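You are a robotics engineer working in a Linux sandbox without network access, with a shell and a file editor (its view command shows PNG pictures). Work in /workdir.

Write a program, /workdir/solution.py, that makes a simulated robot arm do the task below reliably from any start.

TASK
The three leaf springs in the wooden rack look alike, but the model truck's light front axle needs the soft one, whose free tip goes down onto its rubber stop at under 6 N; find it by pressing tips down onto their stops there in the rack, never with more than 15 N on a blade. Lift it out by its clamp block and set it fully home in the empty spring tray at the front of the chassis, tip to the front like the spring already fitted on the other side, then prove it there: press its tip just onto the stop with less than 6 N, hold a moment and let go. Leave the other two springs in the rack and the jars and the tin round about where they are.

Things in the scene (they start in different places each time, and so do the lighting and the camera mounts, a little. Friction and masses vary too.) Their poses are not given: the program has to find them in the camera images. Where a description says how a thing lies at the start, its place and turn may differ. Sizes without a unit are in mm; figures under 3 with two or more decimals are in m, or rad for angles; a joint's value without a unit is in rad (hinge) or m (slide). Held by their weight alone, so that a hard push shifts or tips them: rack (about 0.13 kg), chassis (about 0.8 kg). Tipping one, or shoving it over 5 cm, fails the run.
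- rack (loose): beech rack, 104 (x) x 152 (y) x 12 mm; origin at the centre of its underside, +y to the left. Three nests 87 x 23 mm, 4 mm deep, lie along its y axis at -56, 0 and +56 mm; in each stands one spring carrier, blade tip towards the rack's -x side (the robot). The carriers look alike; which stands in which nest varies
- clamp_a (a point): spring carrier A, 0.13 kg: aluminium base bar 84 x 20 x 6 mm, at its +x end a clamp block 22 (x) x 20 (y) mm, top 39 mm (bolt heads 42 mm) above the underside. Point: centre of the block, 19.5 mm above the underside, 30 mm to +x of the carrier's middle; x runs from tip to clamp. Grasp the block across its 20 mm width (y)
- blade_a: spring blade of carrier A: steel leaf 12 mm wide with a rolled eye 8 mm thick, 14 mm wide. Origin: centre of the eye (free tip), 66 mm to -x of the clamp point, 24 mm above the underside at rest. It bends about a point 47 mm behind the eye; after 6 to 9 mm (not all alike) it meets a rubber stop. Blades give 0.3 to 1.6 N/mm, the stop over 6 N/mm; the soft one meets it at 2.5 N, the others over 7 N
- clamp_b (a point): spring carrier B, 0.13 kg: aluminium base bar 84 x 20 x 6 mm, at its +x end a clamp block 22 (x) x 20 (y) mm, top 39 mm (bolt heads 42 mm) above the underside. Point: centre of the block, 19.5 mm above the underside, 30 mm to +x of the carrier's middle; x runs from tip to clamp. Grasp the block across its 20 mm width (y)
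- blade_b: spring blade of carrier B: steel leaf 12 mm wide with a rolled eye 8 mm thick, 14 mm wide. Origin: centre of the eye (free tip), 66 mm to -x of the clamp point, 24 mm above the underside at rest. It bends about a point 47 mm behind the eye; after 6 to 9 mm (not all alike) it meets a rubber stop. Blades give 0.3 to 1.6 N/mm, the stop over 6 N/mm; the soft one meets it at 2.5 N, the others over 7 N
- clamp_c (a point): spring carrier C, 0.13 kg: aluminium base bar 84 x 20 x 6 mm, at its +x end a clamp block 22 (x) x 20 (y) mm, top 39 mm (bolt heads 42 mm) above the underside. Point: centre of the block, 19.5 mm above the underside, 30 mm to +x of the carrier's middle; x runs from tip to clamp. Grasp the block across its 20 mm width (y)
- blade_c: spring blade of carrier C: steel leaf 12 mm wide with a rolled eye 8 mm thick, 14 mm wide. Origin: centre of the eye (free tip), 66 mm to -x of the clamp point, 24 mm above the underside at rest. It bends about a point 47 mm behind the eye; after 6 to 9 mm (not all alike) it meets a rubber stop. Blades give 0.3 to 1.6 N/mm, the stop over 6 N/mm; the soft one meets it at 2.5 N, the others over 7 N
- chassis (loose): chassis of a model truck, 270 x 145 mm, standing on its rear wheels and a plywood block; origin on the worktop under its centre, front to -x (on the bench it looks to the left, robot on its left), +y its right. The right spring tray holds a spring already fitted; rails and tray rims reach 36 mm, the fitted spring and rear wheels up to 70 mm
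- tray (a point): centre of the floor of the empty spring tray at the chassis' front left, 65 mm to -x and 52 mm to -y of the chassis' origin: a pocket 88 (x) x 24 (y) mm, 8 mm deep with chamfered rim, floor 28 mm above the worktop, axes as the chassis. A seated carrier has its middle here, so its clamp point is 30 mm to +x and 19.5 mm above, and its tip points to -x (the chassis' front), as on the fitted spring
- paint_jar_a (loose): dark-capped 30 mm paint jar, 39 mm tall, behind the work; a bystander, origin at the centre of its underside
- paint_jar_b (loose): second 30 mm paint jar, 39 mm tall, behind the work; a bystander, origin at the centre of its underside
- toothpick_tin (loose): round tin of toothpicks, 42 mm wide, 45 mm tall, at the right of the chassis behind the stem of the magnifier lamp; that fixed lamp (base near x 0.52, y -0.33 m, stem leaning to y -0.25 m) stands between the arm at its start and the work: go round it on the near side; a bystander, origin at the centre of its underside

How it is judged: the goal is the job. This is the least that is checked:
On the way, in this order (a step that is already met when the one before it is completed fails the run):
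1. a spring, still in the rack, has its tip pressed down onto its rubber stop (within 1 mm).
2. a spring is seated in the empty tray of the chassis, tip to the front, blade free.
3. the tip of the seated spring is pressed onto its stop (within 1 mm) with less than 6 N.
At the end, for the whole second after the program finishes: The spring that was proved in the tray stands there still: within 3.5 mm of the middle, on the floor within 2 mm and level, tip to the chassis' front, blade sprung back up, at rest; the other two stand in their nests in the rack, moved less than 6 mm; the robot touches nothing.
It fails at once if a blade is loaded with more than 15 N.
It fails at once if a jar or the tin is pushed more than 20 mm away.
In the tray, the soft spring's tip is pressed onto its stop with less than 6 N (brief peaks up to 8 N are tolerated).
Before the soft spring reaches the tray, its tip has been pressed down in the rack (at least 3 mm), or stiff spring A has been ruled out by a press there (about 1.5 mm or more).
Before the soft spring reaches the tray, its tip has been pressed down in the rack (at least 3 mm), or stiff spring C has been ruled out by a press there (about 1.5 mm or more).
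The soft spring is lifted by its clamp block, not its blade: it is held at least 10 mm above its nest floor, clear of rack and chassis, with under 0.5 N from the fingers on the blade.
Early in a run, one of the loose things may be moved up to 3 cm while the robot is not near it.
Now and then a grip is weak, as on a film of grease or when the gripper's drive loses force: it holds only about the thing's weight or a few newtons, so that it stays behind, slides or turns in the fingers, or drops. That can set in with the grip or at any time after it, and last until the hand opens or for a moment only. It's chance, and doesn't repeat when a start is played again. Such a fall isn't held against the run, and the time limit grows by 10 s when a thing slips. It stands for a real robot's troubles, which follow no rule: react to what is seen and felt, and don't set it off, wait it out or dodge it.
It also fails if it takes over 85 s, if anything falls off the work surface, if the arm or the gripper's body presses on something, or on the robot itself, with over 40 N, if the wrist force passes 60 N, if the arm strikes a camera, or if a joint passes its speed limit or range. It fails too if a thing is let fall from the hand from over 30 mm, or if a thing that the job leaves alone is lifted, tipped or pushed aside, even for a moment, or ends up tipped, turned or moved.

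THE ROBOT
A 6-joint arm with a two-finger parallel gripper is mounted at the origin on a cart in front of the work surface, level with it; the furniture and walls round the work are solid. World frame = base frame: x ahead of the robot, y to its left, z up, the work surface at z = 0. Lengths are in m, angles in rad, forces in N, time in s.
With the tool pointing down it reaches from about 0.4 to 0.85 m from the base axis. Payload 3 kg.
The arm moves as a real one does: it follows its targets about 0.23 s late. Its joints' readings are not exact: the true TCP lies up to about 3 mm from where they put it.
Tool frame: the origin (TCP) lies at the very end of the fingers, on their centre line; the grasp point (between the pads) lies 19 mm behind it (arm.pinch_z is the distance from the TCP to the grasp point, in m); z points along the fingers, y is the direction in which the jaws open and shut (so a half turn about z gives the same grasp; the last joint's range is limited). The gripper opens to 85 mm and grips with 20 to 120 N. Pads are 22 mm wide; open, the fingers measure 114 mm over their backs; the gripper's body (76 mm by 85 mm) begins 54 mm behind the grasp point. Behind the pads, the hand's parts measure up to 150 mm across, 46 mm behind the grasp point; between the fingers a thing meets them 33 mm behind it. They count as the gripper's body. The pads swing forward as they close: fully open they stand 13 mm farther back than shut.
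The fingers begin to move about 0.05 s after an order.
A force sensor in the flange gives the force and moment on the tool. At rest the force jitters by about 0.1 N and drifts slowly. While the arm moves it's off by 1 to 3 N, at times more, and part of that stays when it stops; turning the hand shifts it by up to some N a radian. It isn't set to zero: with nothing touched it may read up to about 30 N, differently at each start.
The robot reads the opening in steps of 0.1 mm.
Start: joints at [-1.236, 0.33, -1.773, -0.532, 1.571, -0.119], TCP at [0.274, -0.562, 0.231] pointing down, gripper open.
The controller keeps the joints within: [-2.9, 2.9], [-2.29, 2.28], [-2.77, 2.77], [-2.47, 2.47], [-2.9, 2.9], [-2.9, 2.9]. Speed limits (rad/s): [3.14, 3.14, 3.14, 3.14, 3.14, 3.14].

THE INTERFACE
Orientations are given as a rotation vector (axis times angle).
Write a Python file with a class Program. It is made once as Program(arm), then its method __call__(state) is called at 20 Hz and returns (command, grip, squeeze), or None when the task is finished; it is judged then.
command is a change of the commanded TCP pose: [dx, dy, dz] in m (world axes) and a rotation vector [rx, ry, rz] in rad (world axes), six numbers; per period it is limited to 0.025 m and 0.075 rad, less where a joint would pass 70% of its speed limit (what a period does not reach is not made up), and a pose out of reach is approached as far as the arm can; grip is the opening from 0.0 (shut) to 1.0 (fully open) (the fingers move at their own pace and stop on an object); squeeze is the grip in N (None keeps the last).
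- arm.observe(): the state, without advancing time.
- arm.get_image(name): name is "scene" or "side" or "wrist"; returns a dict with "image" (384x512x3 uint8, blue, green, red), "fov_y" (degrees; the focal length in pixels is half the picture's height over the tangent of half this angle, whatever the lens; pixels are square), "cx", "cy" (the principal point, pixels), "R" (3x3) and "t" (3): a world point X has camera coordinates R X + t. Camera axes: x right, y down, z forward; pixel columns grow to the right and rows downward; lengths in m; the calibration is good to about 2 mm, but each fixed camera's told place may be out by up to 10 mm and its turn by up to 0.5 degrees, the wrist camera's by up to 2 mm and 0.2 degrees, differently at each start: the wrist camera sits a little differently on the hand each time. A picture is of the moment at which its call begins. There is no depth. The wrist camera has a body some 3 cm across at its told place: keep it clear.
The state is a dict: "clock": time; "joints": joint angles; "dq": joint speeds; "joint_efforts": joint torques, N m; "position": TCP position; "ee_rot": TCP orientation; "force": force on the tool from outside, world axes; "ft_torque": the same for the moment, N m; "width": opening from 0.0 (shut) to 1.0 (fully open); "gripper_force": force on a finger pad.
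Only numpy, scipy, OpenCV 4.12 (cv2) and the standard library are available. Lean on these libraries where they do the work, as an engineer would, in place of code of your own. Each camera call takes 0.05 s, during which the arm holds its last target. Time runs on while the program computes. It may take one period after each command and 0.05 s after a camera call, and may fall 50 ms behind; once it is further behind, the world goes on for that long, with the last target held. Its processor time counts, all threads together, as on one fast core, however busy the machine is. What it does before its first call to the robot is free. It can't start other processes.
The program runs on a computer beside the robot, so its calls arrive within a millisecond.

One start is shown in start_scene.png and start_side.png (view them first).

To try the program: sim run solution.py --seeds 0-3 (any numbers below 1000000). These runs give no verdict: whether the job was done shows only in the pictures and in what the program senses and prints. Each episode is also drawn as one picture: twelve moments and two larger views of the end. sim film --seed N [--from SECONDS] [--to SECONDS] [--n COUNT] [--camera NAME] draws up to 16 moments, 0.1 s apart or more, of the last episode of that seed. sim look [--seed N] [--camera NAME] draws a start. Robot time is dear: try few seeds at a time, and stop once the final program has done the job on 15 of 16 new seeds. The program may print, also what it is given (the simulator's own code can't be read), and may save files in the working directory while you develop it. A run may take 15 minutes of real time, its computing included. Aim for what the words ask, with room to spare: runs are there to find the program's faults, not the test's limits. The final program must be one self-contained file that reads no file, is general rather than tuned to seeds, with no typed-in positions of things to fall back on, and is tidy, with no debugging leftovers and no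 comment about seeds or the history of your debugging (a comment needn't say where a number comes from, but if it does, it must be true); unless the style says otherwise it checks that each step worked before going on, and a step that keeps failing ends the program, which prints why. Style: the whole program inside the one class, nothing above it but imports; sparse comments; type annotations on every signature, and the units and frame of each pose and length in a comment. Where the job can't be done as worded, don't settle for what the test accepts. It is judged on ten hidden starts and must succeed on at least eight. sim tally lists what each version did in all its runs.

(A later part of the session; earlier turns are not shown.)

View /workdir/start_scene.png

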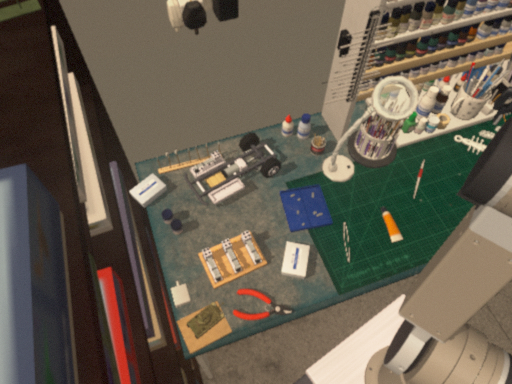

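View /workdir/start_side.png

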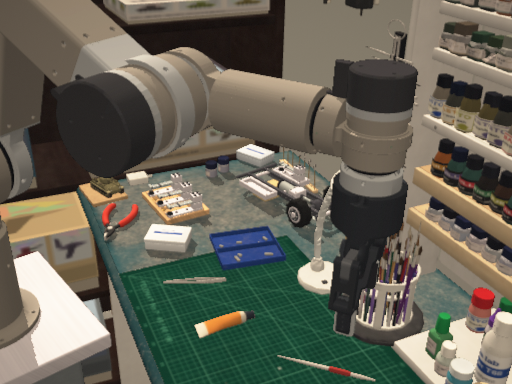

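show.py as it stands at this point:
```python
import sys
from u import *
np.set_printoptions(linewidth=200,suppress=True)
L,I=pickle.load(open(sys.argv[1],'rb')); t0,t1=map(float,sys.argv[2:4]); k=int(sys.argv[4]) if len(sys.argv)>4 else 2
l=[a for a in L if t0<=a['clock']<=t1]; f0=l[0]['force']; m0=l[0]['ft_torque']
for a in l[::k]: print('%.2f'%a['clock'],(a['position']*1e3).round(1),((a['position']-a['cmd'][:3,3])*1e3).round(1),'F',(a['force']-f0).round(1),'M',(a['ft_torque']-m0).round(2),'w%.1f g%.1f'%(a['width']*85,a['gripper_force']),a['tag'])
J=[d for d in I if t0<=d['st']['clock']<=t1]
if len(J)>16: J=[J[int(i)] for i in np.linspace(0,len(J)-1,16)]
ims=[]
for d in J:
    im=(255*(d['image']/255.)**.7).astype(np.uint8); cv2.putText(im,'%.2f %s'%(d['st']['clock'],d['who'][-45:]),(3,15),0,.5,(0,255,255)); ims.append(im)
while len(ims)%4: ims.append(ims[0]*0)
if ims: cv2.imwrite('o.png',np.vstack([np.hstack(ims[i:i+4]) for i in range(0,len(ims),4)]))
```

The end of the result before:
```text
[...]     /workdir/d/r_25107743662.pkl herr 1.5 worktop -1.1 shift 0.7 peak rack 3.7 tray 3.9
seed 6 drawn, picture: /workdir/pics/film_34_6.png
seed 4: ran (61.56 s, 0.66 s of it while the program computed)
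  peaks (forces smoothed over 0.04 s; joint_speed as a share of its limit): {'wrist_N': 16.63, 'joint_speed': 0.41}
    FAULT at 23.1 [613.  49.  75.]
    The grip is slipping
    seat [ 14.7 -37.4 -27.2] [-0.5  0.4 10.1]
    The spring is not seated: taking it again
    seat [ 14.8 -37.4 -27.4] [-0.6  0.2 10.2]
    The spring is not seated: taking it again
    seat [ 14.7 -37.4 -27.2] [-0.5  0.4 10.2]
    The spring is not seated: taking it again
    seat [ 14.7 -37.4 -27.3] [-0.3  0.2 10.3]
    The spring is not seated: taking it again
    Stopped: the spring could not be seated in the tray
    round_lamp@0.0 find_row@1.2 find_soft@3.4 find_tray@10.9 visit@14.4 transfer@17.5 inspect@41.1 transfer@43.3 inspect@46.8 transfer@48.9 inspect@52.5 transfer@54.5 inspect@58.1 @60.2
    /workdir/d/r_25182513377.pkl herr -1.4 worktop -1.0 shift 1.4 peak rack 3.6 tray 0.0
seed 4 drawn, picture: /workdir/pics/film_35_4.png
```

```bash
cd /workdir; python3 show.py d/r_25107743662.pkl 26.5 30.5 3 | cut -c1-140;  python3 show.py d/r_25182513377.pkl 22.9 46 10 | cut -c1-150; python3 show.py d/r_25182513377.pkl 22.9 27 100 >/dev/null; cp o.png o2.png;  python3 show.py d/r_25182513377.pkl 27 47 100 >/dev/null;  python3 -c "
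import cv2,numpy as np; cv2.imwrite('o.png',cv2.resize(np.vstack([cv2.imread('o2.png'),cv2.imread('o.png')]),None,fx=.7,fy=.7))"
```

View /workdir/o.png

```text
26.50 [612.4  87.6  89. ] [4.3 8.3 9. ] F [0. 0. 0.] M [0. 0. 0.] w32.0 g0.0 inspect/triangulate/go/settle
26.65 [610.2  82.9  84.8] [2.1 3.7 4.8] F [0.2 0.2 0. ] M [ 0.   -0.01 -0.01] w32.0 g0.0 inspect/triangulate/go/settle
26.80 [609.   80.6  82.3] [0.9 1.3 2.3] F [ 0.5 -0.4  0.4] M [ 0. -0. -0.] w32.0 g0.0 inspect/triangulate/go/settle
27.00 [608.4  79.4  81.1] [ 0.6  0.1 17.1] F [ 0.2 -0.3 -0.1] M [-0.02  0.    0.01] w32.0 g0.0 transfer/transfer/grasp/go/move
27.15 [608.6  79.2  75.6] [ 0.9 -0.1 27.6] F [1.2 0.3 1.4] M [-0.02 -0.01  0.01] w26.2 g0.0 transfer/transfer/grasp/go/settle
27.30 [607.9  79.   59.2] [ 0.3 -0.2 11.2] F [ 0.3 -0.6  1.2] M [-0.    0.02  0.01] w26.2 g0.0 transfer/transfer/grasp/go/settle
27.45 [607.7  79.   51.5] [ 0.1 -0.2  3.5] F [ 0.1 -0.2  0.1] M [ 0.    0.01 -0.  ] w26.2 g0.0 transfer/transfer/grasp/go/settle
27.60 [607.8  79.   49.4] [ 0.2 -0.2  1.4] F [0.4 0.3 0.7] M [ 0.01  0.02 -0.02] w26.2 g0.0 transfer/transfer/grasp/go/settle
27.75 [607.8  79.   48.8] [ 0.1 -0.2  1.4] F [-0.5 -0.2  0.7] M [ 0.    0.03 -0.01] w26.2 g0.0 transfer/transfer/grasp/move
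27.90 [607.8  79.   48.5] [ 0.1 -0.2  1.9] F [-0.5 -0.4  1. ] M [0.01 0.02 0.01] w26.2 g0.0 transfer/transfer/grasp/move
28.05 [607.8  79.   47.8] [ 0.1 -0.2  2.1] F [-0.1 -0.5  0.5] M [-0.    0.03  0.02] w26.2 g0.0 transfer/transfer/grasp/move
28.20 [607.7  79.   47. ] [ 0.1 -0.2  2.3] F [ 0.1 -0.4  0.9] M [-0.01  0.02  0.01] w26.2 g0.0 transfer/transfer/grasp/move
28.35 [607.7  79.   46. ] [ 0.1 -0.2  2.4] F [0.5 0.1 0.8] M [ 0.03  0.01 -0.03] w26.2 g0.0 transfer/transfer/grasp/move
28.50 [607.7  79.   45. ] [ 0.1 -0.2  2.6] F [ 0.4 -0.1 -0.1] M [ 0.01 -0.01  0.01] w26.2 g0.0 transfer/transfer/grasp/move
28.65 [607.7  79.   43.8] [ 0.1 -0.2  2.9] F [ 0.2 -0.6 -0.1] M [-0.02 -0.02  0.  ] w26.2 g0.0 transfer/transfer/grasp/move
28.80 [607.7  79.   42.5] [ 0.  -0.2  3.1] F [ 0.4 -0.8  0.4] M [-0.01  0.01  0.03] w26.2 g0.0 transfer/transfer/grasp/move
28.95 [607.6  79.   41.1] [-0.  -0.2  3.3] F [-0.4 -0.1  0.1] M [-0.02 -0.    0.01] w26.2 g0.0 transfer/transfer/grasp/move
29.10 [607.6  79.   39.5] [-0.1 -0.2  3.5] F [ 0.2 -0.9 -0. ] M [-0.02  0.02  0.01] w26.2 g0.0 transfer/transfer/grasp/move
29.25 [607.5  79.   37.8] [-0.2 -0.2  3.6] F [-0.2 -1.1  0.6] M [-0.03  0.01  0.02] w26.2 g0.0 transfer/transfer/grasp/move
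29.40 [607.4  79.   35.9] [-0.3 -0.2  3.6] F [-0.2 -0.   0.5] M [-0.    0.04 -0.  ] w26.2 g0.0 transfer/transfer/grasp/move
29.55 [607.8  79.1  34.8] [ 0.1 -0.2 -1.2] F [-8.2  0.  18.5] M [0.21 1.38 0.08] w26.2 g9.1 transfer/transfer/wait
29.70 [607.9  78.9  34.7] [ 0.3 -0.3 -1.3] F [-1.3 -1.2  2.2] M [-0.21  0.29 -0.  ] w32.0 g1.0 transfer/transfer/wait
29.85 [607.9  78.9  34.7] [ 0.3 -0.3 -1.3] F [-1.  -1.6  2.3] M [-0.19  0.31 -0.01] w32.0 g1.0 transfer/transfer/wait
30.00 [607.7  78.9  34.5] [ 0.1 -0.3 -8.6] F [ 2.2 -0.9 11.4] M [-0.04 -0.7  -0.04] w32.0 g5.4 transfer/transfer/rise/move
30.15 [606.8  78.8  35.8] [ -0.8  -0.4 -24.8] F [-0.2 -0.6 -0.7] M [-0.01  0.02  0.03] w32.0 g0.0 transfer/transfer/rise/move
30.30 [607.2  78.8  47.6] [ -0.4  -0.4 -34.6] F [-0.3 -1.3 -0.7] M [-0.02 -0.05  0.02] w32.0 g0.0 transfer/transfer/rise/move
30.45 [606.7  78.8  65.2] [ -1.   -0.4 -31.5] F [-0.1 -0.3  0.4] M [-0.01 -0.01 -0.01] w32.0 g0.0 transfer/transfer/rise/move
22.90 [598.1  51.   75.2] [-21.8   3.    3.5] F [0. 0. 0.] M [0. 0. 0.] w18.9 g49.8 transfer/transfer/carry/move
23.60 [634.6  45.8  73.6] [-4.9  0.1  1.5] F [-3.4  1.4  0.7] M [0.15 0.52 0.13] w19.9 g6.4 transfer/transfer/set_down/carry/move
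24.20 [645.8  45.3  75.5] [-1.8 -0.5 -0.3] F [-3.2  1.7  0.5] M [0.15 0.49 0.13] w19.9 g6.5 transfer/transfer/set_down/settle
24.70 [647.7  45.   76.3] [ 0.1 -0.9  0.5] F [-3.3  2.5  0.6] M [0.21 0.55 0.15] w19.9 g6.7 transfer/transfer/set_down/settle
25.20 [647.7  45.   76.3] [ 0.1 -0.9  0.6] F [-3.3  2.1  0.2] M [0.19 0.5  0.14] w19.9 g6.5 transfer/transfer/set_down/settle
25.75 [647.7  45.   76.4] [ 0.1 -0.9  1.8] F [-3.3  2.   0.3] M [0.19 0.5  0.13] w19.9 g6.5 transfer/transfer/set_down/lower/drift
26.40 [647.6  45.   72.8] [-0.  -0.9  2.2] F [-4.   1.8  0.8] M [0.2  0.56 0.13] w19.9 g6.5 transfer/transfer/set_down/lower/drift
27.10 [648.5  45.8  69.5] [ 0.9 -0.1  2.9] F [-3.6  2.3  2.4] M [0.19 0.56 0.11] w19.9 g6.3 transfer/transfer/set_down/lower/drift
27.75 [647.9  45.8  65.5] [ 0.3 -0.1  1.9] F [-2.1  1.1  1.3] M [0.09 0.33 0.08] w19.9 g5.2 transfer/transfer/set_down/lower/drift
28.40 [647.7  45.8  62.9] [ 0.1 -0.   1.8] F [-3.6  0.8  2.6] M [0.15 0.61 0.09] w19.9 g5.8 transfer/transfer/set_down/lower/drift
29.10 [647.7  45.8  60.2] [ 0.1 -0.   1.6] F [-3.6  2.8  2.6] M [0.2  0.61 0.07] w19.9 g5.5 transfer/transfer/set_down/lower/drift
29.75 [647.7  45.8  57.8] [ 0.1 -0.   1.7] F [-4.4  1.4  1.4] M [0.14 0.64 0.08] w19.9 g5.3 transfer/transfer/set_down/lower/drift
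30.40 [647.7  45.8  55.4] [ 0.1 -0.   1.8] F [-3.9  2.4  1.6] M [0.18 0.65 0.06] w19.9 g4.8 transfer/transfer/set_down/lower/drift
31.10 [647.7  45.8  52.8] [ 0.1 -0.   1.7] F [-4.   2.1  0.7] M [0.12 0.72 0.04] w19.9 g4.2 transfer/transfer/set_down/lower/drift
31.75 [647.7  45.8  50.3] [ 0.1 -0.   1.7] F [-3.6  0.8  0.5] M [0.03 0.54 0.02] w19.9 g3.4 transfer/transfer/set_down/lower/drift
32.40 [647.7  45.8  47.9] [ 0.1 -0.1  1.8] F [-3.9  1.7  0.1] M [0.02 0.56 0.03] w18.8 g51.0 transfer/transfer/set_down/lower/drift
33.10 [647.7  45.8  45.3] [ 0.1 -0.   1.6] F [-4.2  0.9  1. ] M [0.02 0.57 0.03] w18.8 g51.0 transfer/transfer/set_down/lower/drift
33.75 [647.1  46.4  42.2] [-0.4 -2.3 -9.7] F [-1.8  2.2 -0.4] M [-0.03  0.11  0.07] w18.8 g51.1 transfer/transfer/set_down/carry/move
34.30 [643.7  49.4  48.7] [-3.7 -0.3 -6. ] F [-1.3  0.3 -0.3] M [-0.33  0.01  0.14] w18.8 g51.1 transfer/transfer/set_down/settle
34.90 [647.4  49.5  54.9] [-0.  -0.2  2.2] F [-1.5  0.6 -0.8] M [-0.35 -0.    0.13] w18.8 g51.1 transfer/transfer/set_down/lower/drift
35.55 [647.6  49.4  51.7] [ 0.1 -0.2  3.1] F [-2.1  1.1  0. ] M [-0.31  0.04  0.16] w18.8 g51.1 transfer/transfer/set_down/lower/drift
36.20 [647.6  49.4  47.2] [ 0.1 -0.2  2.4] F [-1.   1.3  0.2] M [-0.3   0.05  0.16] w18.8 g51.1 transfer/transfer/set_down/lower/drift
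36.90 [647.6  49.4  44.4] [ 0.2 -0.2  1.1] F [-1.1  0.9  0.3] M [-0.3   0.07  0.16] w18.8 g51.1 transfer/transfer/set_down/lower/drift
37.55 [647.6  49.4  43.4] [ 0.2 -0.2  1.1] F [-1.2  1.1 -0.3] M [-0.3   0.08  0.16] w18.8 g51.1 transfer/transfer/set_down/lower/drift
38.20 [647.6  49.4  42.4] [ 0.1 -0.2  1.1] F [-1.3  0.5  0.1] M [-0.33  0.08  0.17] w18.8 g51.1 transfer/transfer/set_down/lower/drift
38.90 [647.6  49.4  41.4] [ 0.1 -0.2  1. ] F [-1.5  1.1 -0.3] M [-0.32  0.03  0.16] w18.8 g51.1 transfer/transfer/set_down/lower/drift
39.55 [647.6  49.4  40.4] [ 0.1 -0.2  1. ] F [-1.2  1.1  0.1] M [-0.31  0.04  0.16] w18.8 g51.1 transfer/transfer/set_down/lower/drift
40.20 [647.6  49.4  39.4] [ 0.1 -0.2  0.8] F [-1.3  1.2  1.9] M [-0.19  0.03  0.14] w24.7 g0.0 transfer/transfer/wait
40.70 [647.5  49.4  39.3] [  0.1  -0.2 -22.9] F [-1.8  0.7 -0.2] M [-0.26  0.05  0.17] w32.0 g0.0 transfer/transfer/rise/move
41.20 [647.6  49.4  89.4] [  0.9 -19.7 -13.9] F [-1.6  0.9  0.7] M [-0.24 -0.    0.14] w32.0 g0.0 inspect/go/move
41.70 [643.8  97.4 106.4] [ -1.3 -11.2  -3.7] F [-1.4  2.2  0.7] M [0.06 0.05 0.08] w32.0 g0.0 inspect/go/settle
42.20 [645.  107.9 110.3] [-0.2  3.8  2.3] F [-1.2  0.6  2. ] M [0.05 0.07 0.05] w32.0 g0.0 inspect/triangulate/go/move
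42.86 [647.8  67.3  94.4] [ 2.1 24.1 14.4] F [-0.   1.8  1. ] M [0.05 0.08 0.05] w32.0 g0.0 inspect/triangulate/go/settle
43.41 [646.   43.3  80.7] [ 0.2 -0.  27. ] F [-1.5  1.8  1.8] M [0.07 0.1  0.06] w26.9 g0.0 transfer/transfer/grasp/go/move
43.91 [645.9  43.1  49.4] [ 0.1 -0.3  1.8] F [-0.2  1.   0.9] M [0.03 0.04 0.05] w26.2 g0.0 transfer/transfer/grasp/go/settle
44.41 [645.9  42.9  47.2] [ 0.1 -0.5  2.2] F [-1.5  2.2  1.6] M [0.07 0.09 0.06] w26.2 g0.0 transfer/transfer/grasp/move
44.91 [645.9  42.9  43.9] [ 0.  -0.4  2.8] F [-1.6  1.8  1.8] M [0.07 0.08 0.06] w26.2 g0.0 transfer/transfer/grasp/move
45.41 [645.7  42.9  39.1] [-0.1 -0.4  3.5] F [-1.1  1.2  2. ] M [0.05 0.07 0.04] w26.2 g0.0 transfer/transfer/grasp/move
45.91 [646.1  43.   34.9] [ 0.3 -0.4 -1.3] F [-1.5  1.3  2.1] M [0.08 0.11 0.05] w31.3 g0.1 transfer/transfer/wait
```

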